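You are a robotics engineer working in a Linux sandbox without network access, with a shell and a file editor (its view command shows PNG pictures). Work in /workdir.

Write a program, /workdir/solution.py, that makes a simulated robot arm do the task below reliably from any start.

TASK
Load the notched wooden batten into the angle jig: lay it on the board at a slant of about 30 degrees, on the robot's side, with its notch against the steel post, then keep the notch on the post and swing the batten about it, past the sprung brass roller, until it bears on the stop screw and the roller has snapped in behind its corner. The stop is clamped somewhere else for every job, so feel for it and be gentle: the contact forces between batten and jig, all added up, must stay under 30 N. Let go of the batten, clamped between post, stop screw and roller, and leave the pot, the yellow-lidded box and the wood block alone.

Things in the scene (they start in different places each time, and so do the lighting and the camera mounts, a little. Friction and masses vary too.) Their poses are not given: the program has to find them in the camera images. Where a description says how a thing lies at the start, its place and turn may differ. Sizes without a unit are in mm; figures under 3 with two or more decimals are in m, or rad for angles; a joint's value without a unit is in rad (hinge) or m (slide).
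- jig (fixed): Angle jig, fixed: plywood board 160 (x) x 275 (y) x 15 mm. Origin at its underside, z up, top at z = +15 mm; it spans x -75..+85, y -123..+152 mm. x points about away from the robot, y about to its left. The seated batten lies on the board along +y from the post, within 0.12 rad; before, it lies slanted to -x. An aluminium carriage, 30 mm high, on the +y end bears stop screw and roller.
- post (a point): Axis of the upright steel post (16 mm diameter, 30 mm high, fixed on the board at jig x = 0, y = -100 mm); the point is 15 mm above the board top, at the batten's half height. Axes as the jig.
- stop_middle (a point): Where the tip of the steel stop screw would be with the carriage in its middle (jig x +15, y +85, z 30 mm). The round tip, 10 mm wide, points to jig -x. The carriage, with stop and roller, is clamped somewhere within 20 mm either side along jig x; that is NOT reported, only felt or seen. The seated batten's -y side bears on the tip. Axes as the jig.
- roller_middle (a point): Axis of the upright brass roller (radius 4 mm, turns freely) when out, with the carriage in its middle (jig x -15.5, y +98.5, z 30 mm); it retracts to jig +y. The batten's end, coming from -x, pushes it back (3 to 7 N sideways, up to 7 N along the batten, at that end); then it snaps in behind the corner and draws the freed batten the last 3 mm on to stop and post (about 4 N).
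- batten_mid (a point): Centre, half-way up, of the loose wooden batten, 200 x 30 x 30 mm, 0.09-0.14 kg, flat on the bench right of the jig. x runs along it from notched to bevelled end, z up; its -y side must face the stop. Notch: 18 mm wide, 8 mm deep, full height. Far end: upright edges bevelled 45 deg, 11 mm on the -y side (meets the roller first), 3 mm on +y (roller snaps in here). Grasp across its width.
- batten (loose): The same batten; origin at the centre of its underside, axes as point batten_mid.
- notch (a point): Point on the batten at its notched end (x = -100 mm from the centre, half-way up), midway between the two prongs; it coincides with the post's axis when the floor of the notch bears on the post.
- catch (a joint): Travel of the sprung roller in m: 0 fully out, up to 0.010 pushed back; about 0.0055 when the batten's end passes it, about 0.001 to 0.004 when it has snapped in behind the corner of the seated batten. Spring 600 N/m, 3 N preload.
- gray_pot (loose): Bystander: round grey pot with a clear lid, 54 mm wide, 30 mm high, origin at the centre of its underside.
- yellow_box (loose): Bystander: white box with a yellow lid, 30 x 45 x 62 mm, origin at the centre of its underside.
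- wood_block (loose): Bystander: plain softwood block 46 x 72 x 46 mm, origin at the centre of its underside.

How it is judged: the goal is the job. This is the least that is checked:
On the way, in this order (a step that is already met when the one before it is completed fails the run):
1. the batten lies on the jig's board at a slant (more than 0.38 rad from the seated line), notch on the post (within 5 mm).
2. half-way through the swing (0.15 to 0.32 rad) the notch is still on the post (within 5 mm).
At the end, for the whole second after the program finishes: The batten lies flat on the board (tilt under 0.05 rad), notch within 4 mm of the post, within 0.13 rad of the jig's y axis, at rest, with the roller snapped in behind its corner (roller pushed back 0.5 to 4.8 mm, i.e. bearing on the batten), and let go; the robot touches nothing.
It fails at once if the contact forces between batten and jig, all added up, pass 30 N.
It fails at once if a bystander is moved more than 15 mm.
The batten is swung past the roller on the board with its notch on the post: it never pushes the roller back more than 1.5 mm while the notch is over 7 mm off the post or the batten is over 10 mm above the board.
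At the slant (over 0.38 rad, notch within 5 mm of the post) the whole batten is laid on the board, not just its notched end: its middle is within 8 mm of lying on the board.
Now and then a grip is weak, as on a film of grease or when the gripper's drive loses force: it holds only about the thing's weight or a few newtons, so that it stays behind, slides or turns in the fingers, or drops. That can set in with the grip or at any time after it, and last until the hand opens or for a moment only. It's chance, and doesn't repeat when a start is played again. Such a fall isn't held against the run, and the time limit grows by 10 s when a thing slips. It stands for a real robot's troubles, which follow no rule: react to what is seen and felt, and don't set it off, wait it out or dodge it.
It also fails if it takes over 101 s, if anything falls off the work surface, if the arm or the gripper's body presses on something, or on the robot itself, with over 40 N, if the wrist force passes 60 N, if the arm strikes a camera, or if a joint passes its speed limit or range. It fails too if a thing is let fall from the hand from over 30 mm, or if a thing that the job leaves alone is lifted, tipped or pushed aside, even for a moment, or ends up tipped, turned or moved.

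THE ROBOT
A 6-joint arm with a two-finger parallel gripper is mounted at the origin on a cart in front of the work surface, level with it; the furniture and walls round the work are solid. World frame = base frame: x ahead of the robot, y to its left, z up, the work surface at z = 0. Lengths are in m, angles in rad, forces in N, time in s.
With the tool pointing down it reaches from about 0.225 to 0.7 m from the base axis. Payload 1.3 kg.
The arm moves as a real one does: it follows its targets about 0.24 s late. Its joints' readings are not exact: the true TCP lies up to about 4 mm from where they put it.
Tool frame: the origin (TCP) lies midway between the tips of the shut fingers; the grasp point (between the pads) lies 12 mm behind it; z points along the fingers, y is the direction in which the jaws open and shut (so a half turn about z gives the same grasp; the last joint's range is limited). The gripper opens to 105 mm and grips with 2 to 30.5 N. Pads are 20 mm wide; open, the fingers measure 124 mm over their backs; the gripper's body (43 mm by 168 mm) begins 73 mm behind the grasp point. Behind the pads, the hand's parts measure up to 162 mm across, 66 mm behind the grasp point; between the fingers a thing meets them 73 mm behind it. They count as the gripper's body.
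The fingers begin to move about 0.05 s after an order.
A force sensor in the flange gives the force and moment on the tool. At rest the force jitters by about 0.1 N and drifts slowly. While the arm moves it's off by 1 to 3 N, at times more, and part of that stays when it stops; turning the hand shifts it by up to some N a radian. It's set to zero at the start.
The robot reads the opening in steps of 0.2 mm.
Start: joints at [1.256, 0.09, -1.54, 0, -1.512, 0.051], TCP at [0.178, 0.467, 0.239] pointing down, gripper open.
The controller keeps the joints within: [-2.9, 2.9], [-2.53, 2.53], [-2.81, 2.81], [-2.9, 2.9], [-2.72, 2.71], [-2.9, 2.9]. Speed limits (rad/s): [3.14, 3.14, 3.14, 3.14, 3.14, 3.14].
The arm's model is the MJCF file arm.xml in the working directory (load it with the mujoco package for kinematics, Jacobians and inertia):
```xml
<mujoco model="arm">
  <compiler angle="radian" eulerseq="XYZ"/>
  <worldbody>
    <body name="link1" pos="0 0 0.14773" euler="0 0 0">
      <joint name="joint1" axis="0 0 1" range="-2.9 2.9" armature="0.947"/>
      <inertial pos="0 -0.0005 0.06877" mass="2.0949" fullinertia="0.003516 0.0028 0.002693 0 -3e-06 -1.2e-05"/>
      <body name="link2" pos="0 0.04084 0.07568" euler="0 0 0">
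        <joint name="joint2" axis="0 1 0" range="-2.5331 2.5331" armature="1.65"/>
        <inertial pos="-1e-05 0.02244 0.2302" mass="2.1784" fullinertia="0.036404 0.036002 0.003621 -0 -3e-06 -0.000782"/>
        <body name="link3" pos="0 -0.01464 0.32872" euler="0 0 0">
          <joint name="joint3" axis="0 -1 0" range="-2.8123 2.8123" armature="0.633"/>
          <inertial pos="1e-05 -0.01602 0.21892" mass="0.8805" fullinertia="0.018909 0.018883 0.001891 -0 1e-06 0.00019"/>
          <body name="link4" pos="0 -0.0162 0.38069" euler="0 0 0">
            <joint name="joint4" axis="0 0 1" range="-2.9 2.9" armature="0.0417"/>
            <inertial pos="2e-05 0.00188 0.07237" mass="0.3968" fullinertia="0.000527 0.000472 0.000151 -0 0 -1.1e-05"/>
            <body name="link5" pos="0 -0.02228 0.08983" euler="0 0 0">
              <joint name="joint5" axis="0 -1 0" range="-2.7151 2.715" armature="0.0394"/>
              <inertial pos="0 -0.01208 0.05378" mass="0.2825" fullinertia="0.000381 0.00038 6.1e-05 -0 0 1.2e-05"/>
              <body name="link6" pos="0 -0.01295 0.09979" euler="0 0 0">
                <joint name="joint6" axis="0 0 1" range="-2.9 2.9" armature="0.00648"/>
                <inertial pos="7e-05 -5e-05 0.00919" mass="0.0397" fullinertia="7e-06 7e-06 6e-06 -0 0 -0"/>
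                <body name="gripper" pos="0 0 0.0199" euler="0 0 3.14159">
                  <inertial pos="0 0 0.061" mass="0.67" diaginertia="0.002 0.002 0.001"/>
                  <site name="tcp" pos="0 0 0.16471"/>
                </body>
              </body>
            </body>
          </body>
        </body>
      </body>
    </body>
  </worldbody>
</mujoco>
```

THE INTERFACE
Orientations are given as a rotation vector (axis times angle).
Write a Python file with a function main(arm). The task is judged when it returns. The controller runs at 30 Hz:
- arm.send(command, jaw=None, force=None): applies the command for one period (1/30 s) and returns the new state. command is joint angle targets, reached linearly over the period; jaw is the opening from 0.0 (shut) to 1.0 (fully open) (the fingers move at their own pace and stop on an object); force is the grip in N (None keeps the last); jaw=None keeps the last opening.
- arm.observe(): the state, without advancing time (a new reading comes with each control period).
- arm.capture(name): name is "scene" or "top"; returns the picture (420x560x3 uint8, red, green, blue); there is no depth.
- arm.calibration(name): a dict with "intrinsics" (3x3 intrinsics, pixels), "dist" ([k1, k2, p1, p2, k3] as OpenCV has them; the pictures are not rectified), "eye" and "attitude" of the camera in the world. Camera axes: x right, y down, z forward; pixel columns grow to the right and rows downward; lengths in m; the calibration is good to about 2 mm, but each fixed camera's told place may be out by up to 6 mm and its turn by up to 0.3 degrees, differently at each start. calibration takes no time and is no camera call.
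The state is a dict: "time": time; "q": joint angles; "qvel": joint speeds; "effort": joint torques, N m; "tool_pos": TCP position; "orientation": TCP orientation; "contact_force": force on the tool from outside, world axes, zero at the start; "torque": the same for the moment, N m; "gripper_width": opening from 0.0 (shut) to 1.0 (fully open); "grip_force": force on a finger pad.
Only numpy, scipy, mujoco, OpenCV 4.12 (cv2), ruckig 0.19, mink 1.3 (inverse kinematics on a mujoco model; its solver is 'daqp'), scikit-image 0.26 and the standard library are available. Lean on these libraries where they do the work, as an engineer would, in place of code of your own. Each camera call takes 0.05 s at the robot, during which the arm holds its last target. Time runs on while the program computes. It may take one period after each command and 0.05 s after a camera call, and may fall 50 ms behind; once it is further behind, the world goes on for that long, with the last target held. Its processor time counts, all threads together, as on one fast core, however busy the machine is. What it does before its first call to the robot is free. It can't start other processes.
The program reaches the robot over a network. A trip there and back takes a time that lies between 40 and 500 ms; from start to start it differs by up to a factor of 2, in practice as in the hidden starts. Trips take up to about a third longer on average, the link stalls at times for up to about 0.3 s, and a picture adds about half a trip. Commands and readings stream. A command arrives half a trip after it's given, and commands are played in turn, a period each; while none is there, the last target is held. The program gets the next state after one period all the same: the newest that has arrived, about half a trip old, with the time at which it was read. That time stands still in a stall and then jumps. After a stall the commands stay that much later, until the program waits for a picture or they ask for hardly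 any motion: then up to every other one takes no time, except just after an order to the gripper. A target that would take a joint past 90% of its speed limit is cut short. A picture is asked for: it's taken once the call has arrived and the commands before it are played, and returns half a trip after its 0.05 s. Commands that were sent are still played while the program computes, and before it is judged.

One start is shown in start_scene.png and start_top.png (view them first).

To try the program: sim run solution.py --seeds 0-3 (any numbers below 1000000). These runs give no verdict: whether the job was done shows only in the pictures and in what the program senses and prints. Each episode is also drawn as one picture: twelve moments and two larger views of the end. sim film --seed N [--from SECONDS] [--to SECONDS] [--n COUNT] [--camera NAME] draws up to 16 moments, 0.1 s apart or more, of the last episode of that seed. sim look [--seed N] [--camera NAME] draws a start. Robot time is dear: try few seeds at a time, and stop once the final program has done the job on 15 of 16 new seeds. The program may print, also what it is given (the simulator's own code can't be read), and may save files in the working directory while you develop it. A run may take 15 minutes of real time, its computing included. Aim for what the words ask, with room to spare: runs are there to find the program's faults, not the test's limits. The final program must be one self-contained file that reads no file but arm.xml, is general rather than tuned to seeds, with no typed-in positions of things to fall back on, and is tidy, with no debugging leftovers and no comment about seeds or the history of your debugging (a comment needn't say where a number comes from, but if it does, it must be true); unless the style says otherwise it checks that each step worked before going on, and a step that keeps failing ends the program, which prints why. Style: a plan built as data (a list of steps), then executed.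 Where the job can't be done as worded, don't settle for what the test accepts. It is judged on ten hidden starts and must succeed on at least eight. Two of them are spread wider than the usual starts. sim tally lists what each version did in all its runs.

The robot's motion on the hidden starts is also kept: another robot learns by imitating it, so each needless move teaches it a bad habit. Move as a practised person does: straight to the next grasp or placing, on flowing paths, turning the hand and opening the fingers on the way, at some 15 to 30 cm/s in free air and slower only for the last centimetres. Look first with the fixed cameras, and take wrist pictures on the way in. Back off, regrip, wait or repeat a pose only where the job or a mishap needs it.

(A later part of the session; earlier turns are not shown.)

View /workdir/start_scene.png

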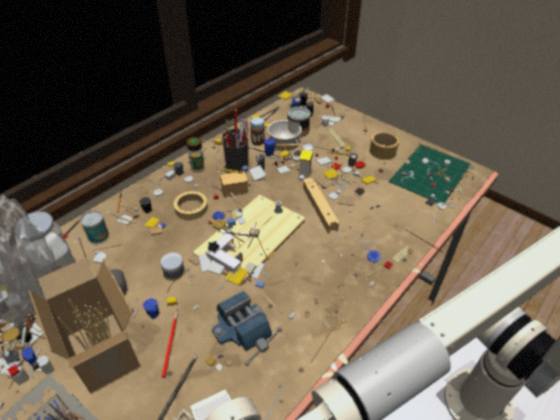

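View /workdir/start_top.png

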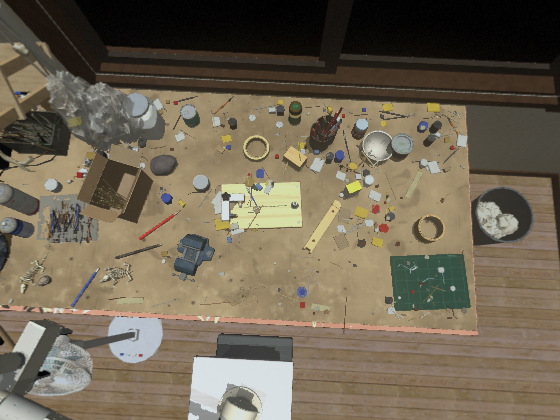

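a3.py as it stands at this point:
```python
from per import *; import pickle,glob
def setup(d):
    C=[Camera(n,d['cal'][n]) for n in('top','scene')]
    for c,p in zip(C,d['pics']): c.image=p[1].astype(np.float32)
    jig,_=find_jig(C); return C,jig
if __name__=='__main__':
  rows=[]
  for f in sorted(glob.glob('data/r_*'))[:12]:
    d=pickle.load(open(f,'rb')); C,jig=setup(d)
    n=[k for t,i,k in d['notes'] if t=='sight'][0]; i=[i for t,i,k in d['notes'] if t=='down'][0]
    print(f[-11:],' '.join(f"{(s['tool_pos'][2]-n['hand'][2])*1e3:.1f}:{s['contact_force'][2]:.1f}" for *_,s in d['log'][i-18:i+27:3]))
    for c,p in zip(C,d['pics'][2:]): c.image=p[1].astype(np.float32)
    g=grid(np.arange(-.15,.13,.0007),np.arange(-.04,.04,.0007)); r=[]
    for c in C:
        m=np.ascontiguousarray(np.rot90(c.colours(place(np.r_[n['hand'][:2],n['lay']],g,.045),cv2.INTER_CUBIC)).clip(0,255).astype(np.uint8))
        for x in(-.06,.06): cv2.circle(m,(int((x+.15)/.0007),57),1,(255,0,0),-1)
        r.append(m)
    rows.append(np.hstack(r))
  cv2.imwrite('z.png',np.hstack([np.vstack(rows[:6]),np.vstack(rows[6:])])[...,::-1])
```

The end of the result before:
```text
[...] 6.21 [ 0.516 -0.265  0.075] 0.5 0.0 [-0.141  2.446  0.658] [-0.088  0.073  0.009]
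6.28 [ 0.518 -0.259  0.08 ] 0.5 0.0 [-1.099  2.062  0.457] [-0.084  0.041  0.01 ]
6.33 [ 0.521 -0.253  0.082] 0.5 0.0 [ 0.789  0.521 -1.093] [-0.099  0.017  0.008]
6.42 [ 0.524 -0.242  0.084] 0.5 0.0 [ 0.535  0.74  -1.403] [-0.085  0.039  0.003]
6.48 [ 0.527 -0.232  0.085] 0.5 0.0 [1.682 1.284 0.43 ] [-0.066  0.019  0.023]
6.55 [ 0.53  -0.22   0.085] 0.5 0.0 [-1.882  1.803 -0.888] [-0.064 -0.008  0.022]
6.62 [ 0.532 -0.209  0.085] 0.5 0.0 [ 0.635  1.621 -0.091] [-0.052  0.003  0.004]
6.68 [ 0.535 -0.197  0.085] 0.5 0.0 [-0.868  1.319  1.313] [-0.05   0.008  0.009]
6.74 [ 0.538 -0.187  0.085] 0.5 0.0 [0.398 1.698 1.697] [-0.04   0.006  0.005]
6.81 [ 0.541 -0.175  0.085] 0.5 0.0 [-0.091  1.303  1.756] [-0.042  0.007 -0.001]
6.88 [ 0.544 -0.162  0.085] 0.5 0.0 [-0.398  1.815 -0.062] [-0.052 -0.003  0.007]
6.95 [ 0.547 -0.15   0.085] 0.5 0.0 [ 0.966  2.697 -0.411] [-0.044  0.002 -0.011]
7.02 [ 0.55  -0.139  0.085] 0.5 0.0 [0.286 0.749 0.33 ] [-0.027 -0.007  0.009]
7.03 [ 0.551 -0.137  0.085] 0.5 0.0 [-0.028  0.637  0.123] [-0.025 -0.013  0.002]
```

```bash
cd /workdir; cat > sight.py <<'E'
HAND_HALF=0.0215; HAND_TOP=0.15
def find_knot(camera, frame, z):
    """The reddish dark spot nearest a plane frame: its strength and its offset in that frame."""
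    cell = 0.0005
    xs, ys = np.arange(-0.034, 0.034, cell), np.arange(-0.024, 0.024, cell)
    colours = np.log(camera.colours(place(frame, grid(xs, ys), z), cv2.INTER_CUBIC).clip(0) + 10)
    spots = []
    for channel in (colours[..., 0] - colours[..., 1], -colours[..., 1]):
        smooth = cv2.GaussianBlur(channel, (0, 0), 0.0012 / cell)
        ring = [slide(smooth, *np.round(rot2(angle)[0] * 0.007 / cell).astype(int))
                for angle in np.arange(12) * np.pi / 6]
        spots.append((smooth - np.sort(ring, 0)[-2]).clip(0))
    margin = round(0.008 / cell)
    strength = np.sqrt(spots[0] * spots[1])[margin:-margin, margin:-margin]
    i, j = np.unravel_index(strength.argmax(), strength.shape)
    s2=strength.copy(); s2[max(i-14,0):i+14,max(j-14,0):j+14]=0
    return strength[i, j], np.array([xs[i + margin], ys[j + margin]]),s2.max()


def find_hand(camera, frame, tcp_z):
    """How far along a plane frame's x axis the camera sees the grey gripper body from its origin."""
    leans_back = (camera.eye[:2] - frame[:2]) @ rot2(frame[2])[:, 0] > -HAND_HALF
    xs = np.arange(-0.016, 0.016, 0.0005)
    points = grid(xs - HAND_HALF, np.linspace(-0.075, 0.075, 31))
    colours = camera.colours(place(frame, points, tcp_z + (HAND_TOP if leans_back else 0.085)))
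    warmth = (colours[..., 0] - colours[..., 2]) / (colours[..., 0] + colours[..., 2] + 10)
    fall = np.clip(warmth[:-8] - warmth[8:], 0, None).mean(1)
    weight = np.clip(fall - 0.7 * fall.max(), 0, None)
    return weight @ xs[4:-4] / (weight.sum() + 1e-9), fall.max()
E
cat > a4.py <<'E'
from a3 import *
exec(open('sight.py').read())
np.set_printoptions(precision=1,suppress=True)
for f in sorted(glob.glob('data/r_*'))[:12]:
    d=pickle.load(open(f,'rb')); C,jig=setup(d)
    n=[k for t,i,k in d['notes'] if t=='sight'][0]
    for c,p in zip(C,d['pics'][2:]): c.image=p[1].astype(np.float32)
    fr=np.r_[n['hand'][:2],n['lay']]
    s,o,s2=find_knot(C[0],shifted(fr,[-.06,0]),.045); s_,o_,s2_=find_knot(C[1],shifted(fr,[.06,0]),.045)
    ex,st=find_hand(C[0],fr,n['hand'][2]); u0=rot2(n['by']-n['lay'])[:,0]
    e=np.array([ex,o[1]]); dot=(C[0].eye[:2]-fr[:2])@rot2(fr[2])[:,0]
    print(f[-11:],'%.2f %.2f'%(s,s2),o*1e3,'| %.2f %.2f'%(s_,s2_),o_*1e3,'| hand %.1f %.2f dot %.3f pred knot x %.1f resid %.1f'%(ex*1e3,st,dot,(ex-e@u0)*1e3,(o[0]-ex+e@u0)*1e3),u0)
E
python a4.py
```

```text
602.947.pkl 0.47 0.04 [-3. -2.] | 0.16 0.00 [-3.5 -3.5] | hand -1.3 0.12 dot 0.070 pred knot x -2.9 resid -0.1 [ 0.2 -1. ]
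603.415.pkl 0.49 0.01 [2. 1.] | 0.06 0.00 [1.5 0.5] | hand 4.2 0.15 dot 0.042 pred knot x 3.5 resid -1.5 [ 0.4 -0.9]
603.791.pkl 0.56 0.15 [7.5 3. ] | 0.06 0.01 [4. 2.] | hand 2.5 0.12 dot 0.057 pred knot x 5.8 resid 1.7 [-0.9 -0.4]
603.796.pkl 0.37 0.12 [-6.  -4.5] | 0.04 0.02 [-6. -3.] | hand -1.7 0.11 dot 0.070 pred knot x -6.4 resid 0.4 [-0.2 -1. ]
610.901.pkl 0.30 0.01 [ 7.5 -2. ] | 0.06 0.00 [ 6.5 -0.5] | hand 3.3 0.10 dot 0.052 pred knot x 5.9 resid 1.6 [-0.2  1. ]
611.396.pkl 0.65 0.07 [-6.5 -2.5] | 0.16 0.01 [-6.5 -1.5] | hand -3.7 0.14 dot 0.075 pred knot x -7.8 resid 1.3 [-0.5 -0.8]
611.409.pkl 0.29 0.01 [-1.  4.] | 0.10 0.01 [-3.5  7. ] | hand 3.2 0.14 dot 0.015 pred knot x -1.4 resid 0.4 [0.9 0.4]
611.743.pkl 0.50 0.11 [ 2.5 -5.5] | 0.08 0.01 [ 2.  -2.5] | hand 2.1 0.10 dot 0.152 pred knot x -0.3 resid 2.8 [-0.7 -0.7]
618.301.pkl 0.36 0.01 [ 3.5 -1.5] | 0.13 0.03 [ 2.5 -1.5] | hand 1.5 0.11 dot 0.058 pred knot x 1.5 resid 2.0 [0.7 0.7]
618.803.pkl 0.36 0.00 [14.5 -6. ] | 0.04 0.00 [13. -4.] | hand 5.0 0.09 dot 0.191 pred knot x 10.1 resid 4.4 [0.2 1. ]
619.501.pkl 0.36 0.06 [7.5 2. ] | 0.04 0.01 [3. 1.] | hand 4.3 0.11 dot 0.123 pred knot x 6.8 resid 0.7 [-0.1 -1. ]
620.578.pkl 0.06 0.03 [ 22. -16.] | 0.00 0.00 [-11.5 -12. ] | hand 2.5 0.14 dot 0.003 pred knot x -5.9 resid 27.9 [-0.8 -0.6]
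```

```bash
cd /workdir; cat > solution.py <<'E'
"""Load the notched batten into the angle jig.

The fixed cameras find the jig and the batten. The batten is laid on the board at a slant, a short
way from the post, and sighted once more from above, which cancels the errors of the cameras and of
the arm. The post and the stop are then found by feel. PLAN, at the end, lists the steps.

Units are m, rad, N and s. A plane frame is (x, y, yaw); a hand pose is (x, y, z, yaw).
"""
from collections import Counter, deque, namedtuple

import cv2
import mink
import mujoco
import numpy as np
from ruckig import InputParameter, Ruckig, Trajectory
from scipy.optimize import least_squares
from scipy.spatial.transform import Rotation

cv2.setNumThreads(1)

# The jig, in its own frame, with the carriage in its middle.
BOARD_SIZE = np.array([0.160, 0.275])
BOARD_CENTRE = np.array([0.005, 0.0145])
BOARD_TOP = 0.015
POST = np.array([0.0, -0.100])
STOP_REACH = 0.185          # from the post to the stop screw, along the seated batten
CARRIAGE_TOP = 0.045
CARRIAGE_EDGES = (          # edges of its top: x, which side the metal is on, extent in y
    (-0.0345, 1, (0.128, 0.140)), (0.0310, 1, (0.075, 0.105)), (0.0560, -1, (0.075, 0.105)))

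# The batten, in its own frame.
LENGTH, WIDTH, HEIGHT = 0.200, 0.030, 0.030
KNOT_X = 0.060              # a dark knot this far either side of the middle
LINE_X = 0.078              # a pencil line near the bevelled end
LAID_TOP = BOARD_TOP + HEIGHT

# The robot.
PERIOD = 1 / 30
JAW_SPAN = 0.105
WRIST_RANGE = 2.75
SENSOR_HEIGHT = 0.165       # force sensor above the TCP
HAND_HALF = 0.0215          # half the thickness of the gripper's body
HAND_BOTTOM, HAND_TOP = 0.085, 0.155
STIFFNESS = 2500.0          # rough sideways stiffness at the TCP, N/m

# How the job is done.
SLANT = np.radians(30)
STANDOFF = 0.027            # from notch to post when the batten is laid down
GRASP_DEPTH = 0.020         # fingertips below the batten's top
CLEARANCE = 0.072           # under a carried batten
OPEN = 0.058
CARRY_GRIP = 12.0           # light, so that the batten gives in the fingers if it meets something
SWING_GRIP = 30.0
POST_PRELOAD = 2.5
FAST, STEADY = 0.30, 0.15


class StepFailed(Exception):
    """A step's check did not hold."""


class BattenLost(StepFailed):
    """The batten is not in the hand, or not where it should be."""


def check(condition, reason, error=StepFailed):
    if not condition:
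        raise error(reason)


# ---------------------------------------------------------------- geometry

def rot2(angle):
    c, s = np.cos(angle), np.sin(angle)
    return np.array([[c, -s], [s, c]])


def wrap(angle):
    return (angle + np.pi) % (2 * np.pi) - np.pi


def bearing(vector):
    return np.arctan2(vector[1], vector[0])


def grid(xs, ys):
    return np.stack(np.meshgrid(xs, ys, indexing="ij"), -1)


def place(frame, points, z):
    """World points for points given in a plane frame, at height z."""
    xy = np.asarray(points, float) @ rot2(frame[2]).T + frame[:2]
    return np.concatenate([xy, np.full((*xy.shape[:-1], 1), z)], -1)


def local(frame, points):
    """World points in a plane frame."""
    return (np.asarray(points)[..., :2] - frame[:2]) @ rot2(frame[2])


def shifted(frame, offset, turn=0.0):
    """A plane frame moved by an offset along its own axes."""
    return np.r_[frame[:2] + rot2(frame[2]) @ offset, frame[2] + turn]


def on_batten(knots, points):
    """World points for points on the batten's top face, given its two knots (..., 2, 3)."""
    along = knots[..., 1, :] - knots[..., 0, :]
    along = along / np.linalg.norm(along, axis=-1, keepdims=True)
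    across = np.cross([0, 0, 1.0], along)
    across /= np.linalg.norm(across, axis=-1, keepdims=True)
    return knots.mean(-2)[..., None, :] + np.reshape(points, (-1, 2)) @ np.stack([along, across], -2)


# ------------------------------------------------------------------ vision

class Camera:
    """A fixed camera and its latest picture."""

    def __init__(self, arm, name):
        calibration = arm.calibration(name)
        self.arm, self.name, self.image = arm, name, None
        self.intrinsics = np.array(calibration["intrinsics"])
        self.dist = np.array(calibration["dist"])
        self.eye = np.array(calibration["eye"])
        self.axes = Rotation.from_rotvec(calibration["attitude"]).as_matrix()

    def capture(self):
        self.image = self.arm.capture(self.name).astype(np.float32)

    def colours(self, points, interpolation=cv2.INTER_LINEAR):
        """The picture's colours at an array (rows, columns, 3) of world points."""
        seen = (points - self.eye) @ self.axes
        xy = seen[..., :2] / seen[..., 2:]
        r2 = (xy ** 2).sum(-1, keepdims=True)
        xy = xy * (1 + self.dist[0] * r2 + self.dist[1] * r2 ** 2)
        pixels = (xy * np.diag(self.intrinsics)[:2] + self.intrinsics[:2, 2]).astype(np.float32)
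        return cv2.remap(self.image, pixels, None, interpolation, borderMode=cv2.BORDER_REPLICATE).clip(0)

    def along_ray(self, points, z):
        """The points at heights z that the camera sees in the same directions as the given ones."""
        rays = points - self.eye
        return self.eye + rays * (z - self.eye[2])[..., None] / rays[..., 2:]

    def realign(self, seen, true):
        """Move the camera so that the plane frame it saw at `seen` comes to lie at `true`."""
        turn = Rotation.from_euler("z", true[2] - seen[2]).as_matrix()
        self.axes = turn @ self.axes
        self.eye = turn @ (self.eye - [*seen[:2], 0]) + [*true[:2], 0]


def woodiness(colours):
    """High for pale wood, low for the bench, metal and shadow; logarithmic, so lighting cancels."""
    return np.log(np.maximum(colours[..., 0] + colours[..., 1] - colours[..., 2], 0) + 30)


def slide(image, rows, columns):
    return np.roll(image, (-rows, -columns), (0, 1))


def falls(overhead):
    """How steeply a map falls along its two axes, capped so that no single edge dominates."""
    return (np.clip(slide(overhead, -1, 0) - slide(overhead, 1, 0), -0.2, 0.2),
            np.clip(slide(overhead, 0, -1) - slide(overhead, 0, 1), -0.2, 0.2))


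def rate_board(overhead, cell):
    """For each cell of an overhead map, how well the board's outline fits round it."""
    nx, ny = (round(side / cell / 2) for side in BOARD_SIZE)
    fall_x, fall_y = falls(overhead)
    sides, ends = cv2.blur(fall_x, (2 * ny - 1, 1)), cv2.blur(fall_y, (1, 2 * nx - 1))
    far, near = slide(sides, nx, 0), -slide(sides, -nx, 0)
    return np.minimum(far, near) + (far + near + slide(ends, 0, ny) - slide(ends, 0, -ny)) / 2


def rate_batten(overhead, cell):
    """For each cell of an overhead map, how well a smooth strip with two knots fits round it."""
    nx, ny, knot = round(LENGTH / cell / 2), round(WIDTH / cell / 2), round(KNOT_X / cell)
    fall_x, fall_y = falls(overhead)
    edge = cv2.blur(fall_y, (1, 2 * nx - 1))
    sides = slide(edge, 0, ny) - slide(edge, 0, -ny)
    rough = cv2.blur(np.abs(fall_x) + np.abs(fall_y), (2 * ny - 5, 2 * knot - 7))
    ring = np.minimum.reduce([slide(overhead, *step) for step in ((3, 0), (-3, 0), (0, 3), (0, -3))])
    spot = np.clip(cv2.dilate(ring - overhead, np.ones((2, 2))), 0, 0.4)
    return sides - 2 * rough + 0.4 * (slide(spot, knot, 0) + slide(spot, -knot, 0))


def search(camera, centre, radius, z, yaws, cell, rate):
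    """For each yaw the best rated plane frame within radius of centre, the best of them first."""
    half = radius + LENGTH * 0.7
    axis = np.arange(-half, half, cell)
    outside = np.hypot(axis[:, None], axis) > radius
    overhead = woodiness(camera.colours(place(np.r_[centre, 0], grid(axis, axis), z)))
    found = []
    for yaw in yaws:
        turn = cv2.getRotationMatrix2D((half / cell, half / cell), -np.degrees(yaw), 1)
        scores = rate(cv2.warpAffine(overhead, turn, overhead.shape, borderMode=cv2.BORDER_REPLICATE), cell)
        scores[outside] = -np.inf
        i, j = np.unravel_index(scores.argmax(), scores.shape)
        found.append((scores[i, j], shifted(np.r_[centre, yaw], [axis[i], axis[j]])))
    return [frame for _, frame in sorted(found, key=lambda entry: -entry[0])]


def fit_board(camera, frame):
    """Refine the frame of the board's centre on the board's edges."""
    points, normals = [], []
    for normal in np.array([[1, 0], [-1, 0], [0, 1], [0, -1]]):
        tangent = normal[::-1]
        half = abs(tangent @ BOARD_SIZE) / 2 - 0.006
        for s in np.arange(-half, half, 0.005):
            points.append(normal * BOARD_SIZE / 2 + s * tangent)
            normals.append(normal)
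    points, normals = np.array(points), np.array(normals)
    jacobian = np.c_[normals, normals[:, 1] * points[:, 0] - normals[:, 0] * points[:, 1]]
    for reach in (0.02, 0.008, 0.005, 0.004):
        offsets = np.arange(-reach - 0.002, reach + 0.0021, 0.0005)
        probes = place(frame, points[:, None] + normals[:, None] * offsets[:, None], BOARD_TOP)
        across = np.exp(woodiness(camera.colours(probes, cv2.INTER_CUBIC)))
        fall, offsets = (across[:, :-8] - across[:, 8:]) / np.median(across[:, 0]), offsets[4:-4]
        peak, height = fall.argmax(1), fall.max(1)
        good = (height > 0.06) & (peak > 0) & (peak < len(offsets) - 1)
        check(good.mean() > 0.3, f"the {camera.name} camera does not show the jig's edges")
        weight = (fall - 0.6 * height[:, None]).clip(0) * (abs(offsets - offsets[peak, None]) < 0.003)
        edge = (weight @ offsets / (weight.sum(1) + 1e-9))[good]
        fit = least_squares(lambda x: jacobian[good] @ x - edge, np.zeros(3), lambda x: jacobian[good],
                            loss="cauchy", f_scale=reach / 4, x_scale=[1, 1, 10])
        frame = shifted(frame, fit.x[:2], fit.x[2])
    return frame


def find_jig(cameras):
    """The jig's frame, as the mean of what the cameras see; they are realigned to agree on it."""
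    rough = search(cameras[0], np.array([0.5, 0.0]), 0.33, BOARD_TOP, np.arange(-0.7, 0.7, 0.03),
                   0.004, rate_board)[0]
    frames = [fit_board(camera, rough) for camera in cameras]
    check(np.all(abs(frames[0] - frames[1]) < [0.035, 0.035, 0.05]), "the cameras disagree about the jig")
    board = np.mean(frames, 0)
    for camera, frame in zip(cameras, frames):
        camera.realign(frame, board)
    return shifted(board, -BOARD_CENTRE)


def find_stop(cameras, jig):
    """The slant at which the batten will meet the stop, from the edges of the carriage's grey top."""
    offsets = np.arange(-0.023, 0.0231, 0.0005)
    scores = 0
    for camera in cameras:
        for edge, inward, extent in CARRIAGE_EDGES:
            for side in (1, -1):
                xs = edge + side * inward * np.array([0.001, 0.003, 0.005])
                points = grid(xs, np.linspace(*extent, 7)).reshape(-1, 2) + offsets[:, None, None] * [1, 0]
                blue = camera.colours(place(jig, points, CARRIAGE_TOP))[..., 2]
                scores = scores + side * np.log(blue + 20).mean(1)
    return -offsets[scores.argmax()] / STOP_REACH


def batten_likeness(camera, knots):
    """How much the picture looks like the batten's top face, for each pair of knots (n, 2, 3)."""
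    def seen(points):
        return woodiness(camera.colours(on_batten(knots, points)))

    xs = np.linspace(-0.085, 0.085, 18)
    knot_weight = 0.6 if camera.name == "top" else 1.5     # the scene camera blurs the knots
    score = 0
    for side in (-1, 1):
        step = seen(grid(xs, [side * 0.0125])) - seen(grid(xs, [side * 0.0175]))
        score += np.abs(np.clip(step, -0.3, 0.3).mean(1))
        ring = seen([side * KNOT_X, 0] + 0.008 * np.array([[1, 0], [-1, 0], [0, 1], [0, -1]]))
        core = seen([side * KNOT_X, 0] + grid([-0.001, 0.001], [-0.001, 0.001]))
        score += knot_weight * np.clip(np.sort(ring, 1)[:, 1] - core.mean(1), 0, 0.5)
    face = seen(grid(np.linspace(-0.048, 0.048, 9), [-0.009, 0, 0.009]))
    return score - 2 * np.abs(face - np.median(face, 1, keepdims=True)).clip(0, 0.3).mean(1)


def fit_batten(camera, knots, along_range, across_range):
    """Move a pair of knots over the picture, as one piece, to its best likeness; returns both."""
    for scale in (1, 0.4, 0.15):
        steps = np.linspace(-scale, scale, 7)
        along, first, second = np.reshape(
            np.meshgrid(steps * along_range, steps * across_range, steps * across_range), (3, -1))
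        pairs = np.stack([np.c_[along - KNOT_X, first], np.c_[along + KNOT_X, second]], 1)
        trials = on_batten(knots, pairs).reshape(-1, 2, 3)
        scores = batten_likeness(camera, trials)
        knots = trials[scores.argmax()]
    return scores.max(), knots


def bevel_evidence(camera, knots):
    """Positive if the end past the second knot looks bevelled, negative if notched, 0 if hidden."""
    def seen(xs, ys):
        return woodiness(camera.colours(on_batten(knots[None], grid(xs, ys)))).reshape(len(xs), len(ys))

    def woody(xs, ys):
        return np.clip(1.5 + (seen(xs, ys) - wood) / 0.1, 0, 1).mean()

    wood = np.median(seen(np.linspace(0.03, 0.05, 5), [-0.008, 0, 0.008]))
    in_view = woody([0.072, 0.083, 0.086], np.linspace(-0.008, 0.008, 5)) ** 2
    tip = woody([0.094, 0.096], [-0.002, 0.001, 0.004])
    strip = seen(LINE_X + np.array([-0.005, -0.001, 0.001, 0.005]), np.linspace(-0.011, 0.011, 12))
    line = np.clip(strip[[0, 3]].min(0) - strip[[1, 2]].min(0), -0.02, 0.1).mean() / 0.05
    return tip + in_view * (tip - 1 + line)


def find_batten(cameras, centre, heights, likely_heading=None):
    """The batten's two knots, the notched end's first, each at one of the given heights."""
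    top, scene = cameras
    z = min(heights[-1], 0.04)
    candidates = []
    for frame in search(top, centre, 0.27, z, np.arange(0, np.pi, 0.04), 0.003, rate_batten):
        if len(candidates) < 4 and all(np.linalg.norm((frame - other) * [1, 1, 0.1]) > 0.03
                                       for other in candidates):
            candidates.append(frame)
    found = []
    for frame in candidates:
        score, knots = fit_batten(top, place(frame, [[-KNOT_X, 0], [KNOT_X, 0]], z), 0.009, 0.004)
        trials = top.along_ray(knots, grid(heights, heights).reshape(-1, 2))
        knots = trials[batten_likeness(scene, trials).argmax()]
        scene_score, scene_knots = fit_batten(scene, knots, 0.004, 0.003)
        found.append((score + scene_score, knots, scene_knots))
    score, knots, scene_knots = max(found, key=lambda entry: entry[0])
    check(score > 0.8, "the batten is not to be seen lying top side up")
    evidence = sum(bevel_evidence(camera, pair) - bevel_evidence(camera, pair[::-1])
                   for camera, pair in ((top, knots), (scene, scene_knots)))
    if likely_heading is not None:
        evidence += 1.5 * np.cos(bearing(knots[1] - knots[0]) - likely_heading)
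    knots = (2 * knots + scene_knots) / 3
    return knots if evidence > 0 else knots[::-1]


def find_knot(camera, frame):
    """The strongest small, dark, reddish spot near a frame on the laid batten: strength, offset."""
    cell, margin = 0.0005, 16
    xs, ys = np.arange(-0.034, 0.034, cell), np.arange(-0.024, 0.024, cell)
    colours = np.log(camera.colours(place(frame, grid(xs, ys), LAID_TOP), cv2.INTER_CUBIC) + 10)
    steps = [np.round(rot2(angle)[0] * 0.007 / cell).astype(int) for angle in np.arange(12) * np.pi / 6]
    strength = 1
    for channel in (colours[..., 0] - colours[..., 1], -colours[..., 1]):
        smooth = cv2.GaussianBlur(channel, (0, 0), 0.0012 / cell)
        ring = np.sort([slide(smooth, *step) for step in steps], 0)[-2]
        strength = strength * np.sqrt((smooth - ring).clip(0))[margin:-margin, margin:-margin]
    i, j = np.unravel_index(strength.argmax(), strength.shape)
    return strength[i, j], np.array([xs[i + margin], ys[j + margin]])


def find_hand(camera, frame, tcp_z):
    """How far along the hand's frame the camera sees the gripper's grey body from where it is told."""
    top_edge_shows = local(frame, camera.eye)[0] > -HAND_HALF
    xs = np.arange(-0.016, 0.016, 0.0005)
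    points = grid(xs - HAND_HALF, np.linspace(-0.075, 0.075, 31))
    colours = camera.colours(place(frame, points, tcp_z + (HAND_TOP if top_edge_shows else HAND_BOTTOM)))
    warmth = (colours[..., 0] - colours[..., 2]) / (colours[..., 0] + colours[..., 2] + 10)
    fall = (warmth[:-8] - warmth[8:]).clip(0).mean(1)
    weight = (fall - 0.7 * fall.max()).clip(0)
    return weight @ xs[4:-4] / weight.sum() if fall.max() > 0.04 else 0.0


# ------------------------------------------------------------------- robot

def profile(length, speed):
    """Duration, and progress from 0 to 1 against time, of a jerk-limited move from rest to rest."""
    length = max(length, 1e-6)
    move, trajectory = InputParameter(1), Trajectory(1)
    move.target_position = [length]
    move.max_velocity, move.max_acceleration, move.max_jerk = [speed], [0.7], [4.0]
    Ruckig(1).calculate(move, trajectory)
    return trajectory.duration, lambda t: trajectory.at_time(np.clip(t, 0, trajectory.duration))[0][0] / length


class Robot:
    """The arm with its hand pointing down, commanded in hand poses."""

    def __init__(self, arm):
        self.configuration = mink.Configuration(mujoco.MjModel.from_xml_path("arm.xml"))
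        self.task = mink.FrameTask("tcp", "site", position_cost=1.0, orientation_cost=1.0)
        self.arm = arm
        self.state = arm.observe()
        self.configuration.update(self.state["q"])
        self.target = np.r_[self.state["tool_pos"], self.yaw()]
        self.velocity = np.zeros(4)
        self.jaws = self.opening()
        self.wrenches = deque(maxlen=4)
        self.lags = deque([0.6], maxlen=60)

    def yaw(self):
        return bearing(Rotation.from_rotvec(self.state["orientation"]).apply([1, 0, 0]))

    def pose(self):
        return np.r_[self.state["tool_pos"], self.target[3] + wrap(self.yaw() - self.target[3])]

    def opening(self):
        return self.state["gripper_width"] * JAW_SPAN

    def wrench(self):
        """Force and moment at the flange, lightly smoothed."""
        return np.mean(self.wrenches, 0)

    def lag(self):
        """Time from giving a target to reading that the arm is there."""
        return np.median(self.lags)

    def wrist_angle(self, xy, yaw):
        """The last joint's angle, near enough, with the hand at xy."""
        return self.configuration.q[5] + bearing(xy) - bearing(self.target) - (yaw - self.target[3])

    def send(self, pose, jaws=None, grip=None):
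        """Command a pose, and optionally the jaws' opening and force, for one period."""
        rotation = mink.SO3.from_z_radians(pose[3]) @ mink.SO3.from_x_radians(np.pi)
        self.task.set_target(mink.SE3.from_rotation_and_translation(rotation, pose[:3]))
        for _ in range(2):
            step = mink.solve_ik(self.configuration, [self.task], 1.0, "daqp", damping=1e-6)
            self.configuration.integrate_inplace(step, 1.0)
        self.state = self.arm.send(self.configuration.q, None if jaws is None else jaws / JAW_SPAN, grip)
        self.jaws = self.jaws if jaws is None else jaws
        self.wrenches.append(np.r_[self.state["contact_force"], self.state["torque"]])
        self.velocity, self.target = (pose - self.target) / PERIOD, np.array(pose)
        speed = np.linalg.norm(self.velocity[:3])
        if speed > 0.97 * FAST:
            self.lags.append(np.linalg.norm(pose[:3] - self.state["tool_pos"]) / speed)

    def hold(self, seconds, until=lambda: False):
        """Stay put for a time, or until a condition holds; returns whether it did."""
        for _ in range(round(seconds / PERIOD)):
            if until():
                return True
            self.send(self.target)
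        return until()

    def brake(self):
        velocity = self.velocity
        for share in np.linspace(1, 0, 10)[1:]:
            self.send(self.target + share * velocity * PERIOD)

    def move(self, *legs, watch=lambda: None):
        """Flow along legs (goal, speed, overlap); each sets off `overlap` s before the last has ended."""
        start, previous, end, moves = self.target, self.target, 0.0, []
        for goal, speed, overlap in legs:
            change = np.asarray(goal) - previous
            duration, progress = profile(max(np.linalg.norm(change[:3]), 0.2 * abs(change[3])), speed)
            begin = max(end - overlap, end - duration, 0.0)
            moves.append((begin, progress, change))
            previous, end = np.asarray(goal), begin + duration
        for t in np.arange(PERIOD, end + PERIOD, PERIOD):
            self.send(start + sum(progress(t - begin) * change for begin, progress, change in moves))
            watch()

    def close(self, grip):
        """Shut the fingers gently; returns whether they hold something as wide as the batten."""
        for jaws in np.arange(self.jaws, WIDTH - 0.004, -0.003):
            self.send(self.target, jaws, grip)
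        self.send(self.target, 0.0, grip)
        self.hold(1.5, lambda: self.state["grip_force"] > 0.8 * grip and self.opening() < WIDTH + 0.0015)
        return abs(self.opening() - WIDTH) < 0.003

    def open(self, jaws):
        """Open the fingers; returns whether they did."""
        self.send(self.target, jaws)
        return self.hold(2.0, lambda: self.opening() > jaws - 0.006)


# --------------------------------------------------------------------- job

class Job:
    """What is known about the scene and the grasp, and the steps that act on it.

    On the board the batten is steered in post coordinates (slant, gap, side, z): its angle from the
    seated line, the notch's distance from the post along and across the batten, and the TCP's height.
    """

    def __init__(self, arm):
        self.robot = Robot(arm)
        self.cameras = [Camera(arm, "top"), Camera(arm, "scene")]
        self.jig = None             # plane frame
        self.stop_slant = None      # as seen
        self.knots = None           # of the batten where it was last seen lying
        self.lever = None           # from the notch to the TCP
        self.hand_turn = None       # hand yaw less the batten's heading
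        self.board_z = None         # TCP height at which the held batten rests on the board
        self.pivot = None           # the post's axis
        self.unloaded = None        # wrench with the batten in the air
        self.last_known = None      # plane frame of the batten when the hand last had it
        self.missed_sightings = 0

    # Post coordinates and contact forces.

    def heading(self, slant):
        return self.jig[2] + np.pi / 2 + slant

    def hand_pose(self, slant, gap, side, z):
        heading = self.heading(slant)
        return np.r_[self.pivot + rot2(heading) @ [self.lever + gap, side], z, heading + self.hand_turn]

    def coordinates(self, pose):
        heading = pose[3] - self.hand_turn
        along, side = local(np.r_[self.pivot, heading], pose)
        return np.array([heading - self.heading(0), along - self.lever, side, pose[2]])

    def feel(self):
        """Loads on the held batten: thrust from the post, side force at the post, moment against the swing.

        Level forces are taken from the flange's moment, which drifts far less than its force reading.
        """
        moment = (self.robot.wrench() - self.unloaded)[3:]
        force = np.array([-moment[1], moment[0]]) / SENSOR_HEIGHT
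        thrust, side_force = force @ rot2(self.robot.pose()[3] - self.hand_turn)
        resistance = moment[2] + self.lever * side_force
        return thrust, side_force - resistance / LENGTH, resistance

    def yielded(self, force):
        """How far to give way to a force in one period; slow enough for the lag."""
        return force / STIFFNESS * PERIOD / (1.5 * self.robot.lag())

    def check_held(self):
        if self.robot.opening() < WIDTH - 0.006:
            raise BattenLost("the batten slipped out of the fingers")
        pose = self.robot.pose()
        self.last_known = np.r_[pose[:2], pose[3] - self.hand_turn]

    def on_post(self, knots, tolerance):
        """The slant of a seen batten if it lies on the board with its notch at the post, else None."""
        notch = local(self.jig, on_batten(knots, [-LENGTH / 2, 0])[0])
        slant = wrap(bearing(knots[1] - knots[0]) - self.heading(0))
        flat = np.all(abs(knots[:, 2] - LAID_TOP) < 0.006)
        return slant if flat and np.linalg.norm(notch - POST) < tolerance and abs(slant) < 0.7 else None

    def seated(self, knots):
        slant = self.on_post(knots, 0.005)
        return slant is not None and abs(slant - self.stop_slant) < 0.03

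    # Choosing the grasp.

    def choose_grasp(self):
        """How far from the batten's middle to grasp, and the height of the fingertips.

        The grasp moves towards the bevel where the wrist would hide the notched end from the top
        camera, and along the batten or upwards where a finger would land on the jig.
        """
        laid = shifted(np.r_[place(self.jig, POST, 0)[:2], self.heading(SLANT)], [LENGTH / 2 + STANDOFF, 0])
        wanted = 0.33 * local(laid, self.cameras[0].eye)[0] - 0.028
        wanted = min(max(wanted, 0) + 0.012 * self.missed_sightings, 0.035)
        for offset in sorted(np.r_[wanted, np.arange(-0.03, 0.041, 0.005)], key=lambda x: abs(x - wanted)):
            middle, *fingers = on_batten(self.knots, grid([offset], [0, -OPEN / 2 - 0.005, OPEN / 2 + 0.005]))
            fingers = local(self.jig, np.array(fingers))
            over_board = np.all(abs(fingers - BOARD_CENTRE) < BOARD_SIZE / 2 + 0.014, 1)
            at_post = np.linalg.norm(fingers - POST, axis=1) < 0.026
            at_carriage = over_board & (fingers[:, 1] > 0.056) & (fingers[:, 0] > -0.07)
            if not np.any(at_post | at_carriage):
                return offset, max(middle[2] - GRASP_DEPTH, BOARD_TOP * over_board.any() + 0.004)
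        raise StepFailed("there is no room for the fingers beside the batten")

    def choose_yaw(self, xy, heading):
        """The hand's yaw for the grasp and its turn from the batten's heading once that is laid."""
        robot, options = self.robot, []
        post = place(self.jig, POST, 0)[:2]
        for yaw in heading + np.pi * np.arange(-3, 4):
            for turn in wrap(self.heading(SLANT) - heading) + 2 * np.pi * np.arange(-1, 2):
                wrists = [robot.wrist_angle(xy, yaw), robot.wrist_angle(post, yaw + turn - 0.25),
                          robot.wrist_angle(post, yaw + turn - SLANT - 0.35)]
                if np.max(np.abs(wrists)) < WRIST_RANGE:
                    effort = abs(turn) + 0.3 * abs(yaw - robot.target[3])
                    options.append((effort, yaw, yaw + turn - self.heading(SLANT)))
        check(options, "no grasp keeps the wrist in its range")
        return min(options)[1:]

    # Steps.

    def survey(self):
        """Find the jig, its stop and the batten."""
        for camera in self.cameras:
            camera.capture()
        self.jig = find_jig(self.cameras)
        self.stop_slant = find_stop(self.cameras, self.jig)
        right_of_jig = place(self.jig, [-0.06, -0.29], 0)[:2]
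        self.knots = find_batten(self.cameras, right_of_jig, np.array([HEIGHT]))

    def grasp(self):
        """Fly to the batten and take it across its width."""
        robot = self.robot
        offset, z = self.choose_grasp()
        *xy, top = on_batten(self.knots, [offset, 0])[0]
        heading = bearing(self.knots[1] - self.knots[0])
        yaw, self.hand_turn = self.choose_yaw(xy, heading)
        self.lever, self.pivot = LENGTH / 2 + offset, place(self.jig, POST, 0)[:2]
        self.last_known = np.r_[xy, heading]
        robot.send(robot.target, OPEN)
        robot.move(([*xy, top + 0.06, yaw], FAST, 0), ([*xy, z, yaw], STEADY, 0.5))
        robot.hold(0.2)
        check(robot.close(CARRY_GRIP), "the fingers did not close on the batten", BattenLost)
        check(robot.pose()[2] < z + 0.003, "a finger landed on something", BattenLost)
        self.board_z = robot.pose()[2] - top + LAID_TOP
        self.unloaded = robot.wrench() if self.unloaded is None else self.unloaded

    def lay(self):
        """Carry the batten over and lay it on the board at the slant, short of the post."""
        robot = self.robot
        if self.on_post(self.knots, 0.012) is not None:
            return self.swing_back()
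        in_air = []

        def watch():
            self.check_held()
            if robot.pose()[2] > self.board_z + 0.003:
                in_air.append(robot.wrench())

        def at(z):
            return self.hand_pose(SLANT, STANDOFF, 0, z)

        def resting():
            self.check_held()
            held_up = robot.pose()[2] - robot.target[2] > 0.0003
            return held_up or (robot.wrench() - self.unloaded)[2] > 2.0

        high = self.board_z - BOARD_TOP + CLEARANCE
        robot.move(([*robot.target[:2], high, robot.target[3]], 0.2, 0), (at(high), FAST, 0.4),
                   (at(self.board_z + 0.004), STEADY, 0.5), (at(self.board_z - 0.001), 0.012, 0.15), watch=watch)
        robot.hold(0.35)
        self.cameras[0].capture()
        robot.hold(PERIOD)
        self.unloaded = np.median(in_air[-8:], 0)
        while not resting():
            check(robot.target[2] > self.board_z - 0.006, "the batten does not come to rest on the board")
            robot.move((at(robot.target[2] - 0.001), 0.012, 0))
            robot.hold(robot.lag() + 0.1)
        self.board_z = robot.pose()[2]

    def sight(self):
        """Measure in the latest top picture where the notch lies from the post and from the hand."""
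        top, pose = self.cameras[0], self.robot.pose()
        hand = np.r_[pose[:2], pose[3] - self.hand_turn]
        expected = LENGTH / 2 - KNOT_X - self.lever
        strength, knot = find_knot(top, shifted(hand, [expected, 0]))
        if strength < 0.17:
            self.missed_sightings += 1
            raise BattenLost("the batten's knot is not to be seen beside the hand")
        hand_seen = np.array([find_hand(top, hand, pose[2]), knot[1]])
        self.lever += hand_seen[0] - knot[0]
        error = np.r_[rot2(hand[2]) @ hand_seen, 0]
        for camera in self.cameras:
            camera.realign(error, np.zeros(3))
        self.jig = self.jig - error
        self.pivot = place(self.jig, POST, 0)[:2]

    def seat_notch(self):
        """Slide the notch on to the post, slowing down to feel for it and giving way sideways."""
        robot = self.robot
        slant, gap, side, _ = self.coordinates(robot.target)
        creep = 0.0025 / robot.lag()
        speed = aim = 0.0
        while True:
            self.check_held()
            thrust, side_force, _ = self.feel()
            felt = self.coordinates(robot.pose())
            if thrust > (4.5 if felt[1] < 0.004 else 9.0):
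                break
            check(felt[1] > -0.006 and gap > -0.012, "the batten slid in the fingers at the post")
            if felt[1] < 0.009:
                aim += self.yielded(side_force)
            side += np.clip(0.25 * (aim - side), -0.001, 0.001)
            room = gap - (0.002 if abs(side - aim) < 0.001 else 0.011)
            speed = min(speed + 0.2 * PERIOD, max(room / 0.3, creep), 0.06)
            gap -= speed * PERIOD
            robot.send(self.hand_pose(slant, gap, side, self.board_z - 0.0004))
        check(felt[1] < 0.005, "the batten met the post short of its notch's floor", BattenLost)
        self.pivot = self.pivot + rot2(self.heading(slant)) @ felt[1:3]

    def swing(self):
        """Swing about the post, past the roller, and creep on until the stop is felt."""
        robot = self.robot
        robot.send(robot.target, grip=SWING_GRIP)
        slant, gap, side, z = self.coordinates(robot.target)
        creep = 0.014 / robot.lag()
        rate = roller = 0.0
        aim = -POST_PRELOAD / STIFFNESS
        while True:
            self.check_held()
            thrust, side_force, resistance = self.feel()
            to_go = self.coordinates(robot.pose())[0] - self.stop_slant
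            if to_go < 0.03:
                if resistance > 0.6:
                    break
            else:
                roller = max(roller, resistance)
                check(resistance < 2.2, "the swing is blocked before the stop")
                check(robot.opening() < WIDTH + 0.003, "the batten pried the fingers open")
            check(to_go > -0.05, "the stop was not felt", BattenLost)
            aim = np.clip(aim + self.yielded(thrust - POST_PRELOAD), -0.004, 0.002)
            gap += 0.2 * (aim - gap)
            side += self.yielded(side_force)
            room = slant - self.stop_slant
            rate = min(rate + 1.0 * PERIOD, max((room - 0.008) / 0.45, creep), 0.4)
            slant -= rate * PERIOD
            robot.send(self.hand_pose(slant, gap, side, z))
        print(f"stop felt at {to_go + self.stop_slant:+.3f} rad (seen at {self.stop_slant:+.3f}), "
              f"roller passed with {roller / LENGTH:.1f} N")

    def let_go(self):
        """Open the fingers and draw the hand up and back, out of the top camera's view of the jig."""
        robot = self.robot
        check(robot.open(0.05), "the fingers did not open")
        x, y, z, yaw = robot.target
        robot.move(([x, y, z + 0.09, yaw], 0.2, 0), ([max(x - 0.2, 0.25), y, z + 0.11, yaw], FAST, 0.45))

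    def verify(self):
        """See that the batten lies between post and stop."""
        top = self.cameras[0]
        top.capture()
        notch = np.r_[place(self.jig, POST, 0)[:2], self.heading(self.stop_slant)]
        expected = place(notch, [[LENGTH / 2 - KNOT_X, 0], [LENGTH / 2 + KNOT_X, 0]], LAID_TOP)
        score, knots = fit_batten(top, expected, 0.006, 0.006)
        check(score > 0.3 and self.seated(knots), "the batten is not seen seated", BattenLost)

    # Steps that mend a mishap.

    def swing_back(self):
        """Bring the batten back to the slant, on the board and about the post, and picture it."""
        robot = self.robot
        start = self.coordinates(robot.target)
        change = np.array([SLANT, max(start[1], 0.002), start[2], self.board_z - 0.0004]) - start
        duration, progress = profile(abs(change[0]) * self.lever, 0.04)
        for t in np.arange(PERIOD, max(duration, 0.3) + PERIOD, PERIOD):
            robot.send(self.hand_pose(*(start + change * progress(t))))
        robot.hold(0.35)
        self.cameras[0].capture()
        robot.hold(PERIOD)

    def regrip(self):
        """Take a fresh grip on the batten as it lies on the board, at the slant."""
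        robot = self.robot
        robot.brake()
        self.swing_back()
        check(robot.open(0.044), "the fingers did not open")
        check(robot.close(CARRY_GRIP), "the fingers did not close on the batten", BattenLost)
        self.cameras[0].capture()

    def look_again(self):
        """Let go, move the arm out of both cameras' view and find the batten wherever it now lies."""
        robot = self.robot
        robot.brake()
        check(robot.open(OPEN), "the fingers did not open")
        x, y, z, yaw = robot.target
        aside = np.array([0.2, -0.25])
        robot.move(([x, y, max(z, 0.12), yaw], 0.2, 0),
                   ([*aside, 0.16, yaw + bearing(aside) - bearing([x, y])], FAST, 0.4))
        for camera in self.cameras:
            camera.capture()
        knots = find_batten(self.cameras, self.last_known[:2], np.arange(0.026, 0.085, 0.002),
                            self.last_known[2])
        for level in (HEIGHT, LAID_TOP):
            if np.all(abs(knots[:, 2] - level) < 0.0035):
                knots[:, 2] = level
        self.knots = knots
        return DONE if self.seated(knots) else None


# -------------------------------------------------------------------- plan

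DONE = "done"
MAX_FAILURES = 3

# A step leads to `then`; if its check fails, to `if_failed`, or to "look again" if the batten is lost.
Step = namedtuple("Step", "name action then if_failed")
PLAN = [
    Step("survey", Job.survey, "grasp", "survey"),
    Step("grasp", Job.grasp, "lay", "look again"),
    Step("lay", Job.lay, "sight", "regrip"),
    Step("sight", Job.sight, "seat notch", "look again"),
    Step("seat notch", Job.seat_notch, "swing", "regrip"),
    Step("swing", Job.swing, "let go", "regrip"),
    Step("let go", Job.let_go, "verify", "let go"),
    Step("verify", Job.verify, DONE, "look again"),
    Step("regrip", Job.regrip, "sight", "look again"),
    Step("look again", Job.look_again, "grasp", "look again"),
]


def main(arm):
    job, steps, failures = Job(arm), {step.name: step for step in PLAN}, Counter()
    name = PLAN[0].name
    while name != DONE:
        step = steps[name]
        try:
            name = step.action(job) or step.then
        except StepFailed as failure:
            failures[step.name] += 1
            print(f"{step.name}: {failure}")
            if failures[step.name] >= MAX_FAILURES:
                print(f"giving up: '{step.name}' failed {MAX_FAILURES} times")
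                job.robot.brake()
                return
            name = "look again" if isinstance(failure, BattenLost) else step.if_failed
    print("the batten is seated")
E
cat >> devlog.py <<'E'
def _wrap(st):
    def f(job):
        note(st.name)
        try: return st.action(job)
        finally: note('end '+st.name,**{k:(v.copy() if hasattr(v,'copy') else v) for k,v in job.__dict__.items() if k not in('robot','cameras')},lag=job.robot.lag())
    return st._replace(action=f)
PLAN=[_wrap(s) for s in PLAN]
_feel=Job.feel
def _f(self):
    r=_feel(self); note('feel',f=r,t=self.coordinates(self.robot.target),m=self.coordinates(self.robot.pose()),w=self.robot.wrench()-self.unloaded,stop=self.stop_slant,o=self.robot.opening(),g=self.robot.state['grip_force']); return r
Job.feel=_f
E
cat > show.py <<'E'
import pickle,sys,glob,numpy as np
np.set_printoptions(precision=1,suppress=True,linewidth=200,floatmode='fixed',sign=' ')
for a in sys.argv[2:]:
    d=pickle.load(open(glob.glob(f'data/r_*{a}*')[0],'rb')); n=int(sys.argv[1]); print('=====',a)
    for t,i,k in d['notes']:
        T=d['log'][min(i,len(d['log'])-1)][3]['time']
        if t=='feel':
            if i%n==0: print(f"{T:5.2f} cmd",(k['t']-[k['stop'],0,0,.025])*1e3,'meas',(k['m']-[k['stop'],0,0,.025])*1e3,'thr %.1f side %.1f res %.2f fz %.1f o %.1f g %.0f'%(*k['f'],k['w'][2],k['o']*1e3,k['g']))
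        elif t.startswith('end'): print(f"{T:5.2f}",t,'lever',k['lever'],'bz',k['board_z'],'lag %.2f'%k['lag'])
E
cat solution.py devlog.py > dev.py; sim run dev.py --seeds 2-5
```

```text
seed 2: ran (18.32 s, 0.23 s of it while the program computed)
  peaks (forces smoothed over 0.04 s; joint_speed as a share of its limit): {'wrist_N': 18.29, 'joint_speed': 0.62}
  printed:
    stop felt at -0.040 rad (seen at -0.030), roller passed with 7.1 N
    the batten is seated
    log data/r_1799218026.080.pkl
seed 3: ran (17.87 s, 0.23 s of it while the program computed)
  peaks (forces smoothed over 0.04 s; joint_speed as a share of its limit): {'wrist_N': 12.9, 'joint_speed': 0.59}
  printed:
    stop felt at +0.068 rad (seen at +0.081), roller passed with 6.8 N
    the batten is seated
    log data/r_1799218025.179.pkl
seed 4: ran (20.3 s, 0.25 s of it while the program computed)
  peaks (forces smoothed over 0.04 s; joint_speed as a share of its limit): {'wrist_N': 13.48, 'joint_speed': 0.42}
  printed:
    stop felt at -0.033 rad (seen at -0.022), roller passed with 6.8 N
    the batten is seated
    log data/r_1799218027.204.pkl
seed 5: ran (18.14 s, 0.24 s of it while the program computed)
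  peaks (forces smoothed over 0.04 s; joint_speed as a share of its limit): {'wrist_N': 13.4, 'joint_speed': 0.32}
  printed:
    stop felt at +0.080 rad (seen at +0.092), roller passed with 7.2 N
    the batten is seated
    log data/r_1799218025.646.pkl
seed 2 drawn, picture: /workdir/pics/film_42_2.png
seed 3 drawn, picture: /workdir/pics/film_42_3.png
seed 4 drawn, picture: /workdir/pics/film_42_4.png
seed 5 drawn, picture: /workdir/pics/film_42_5.png
4 run
```

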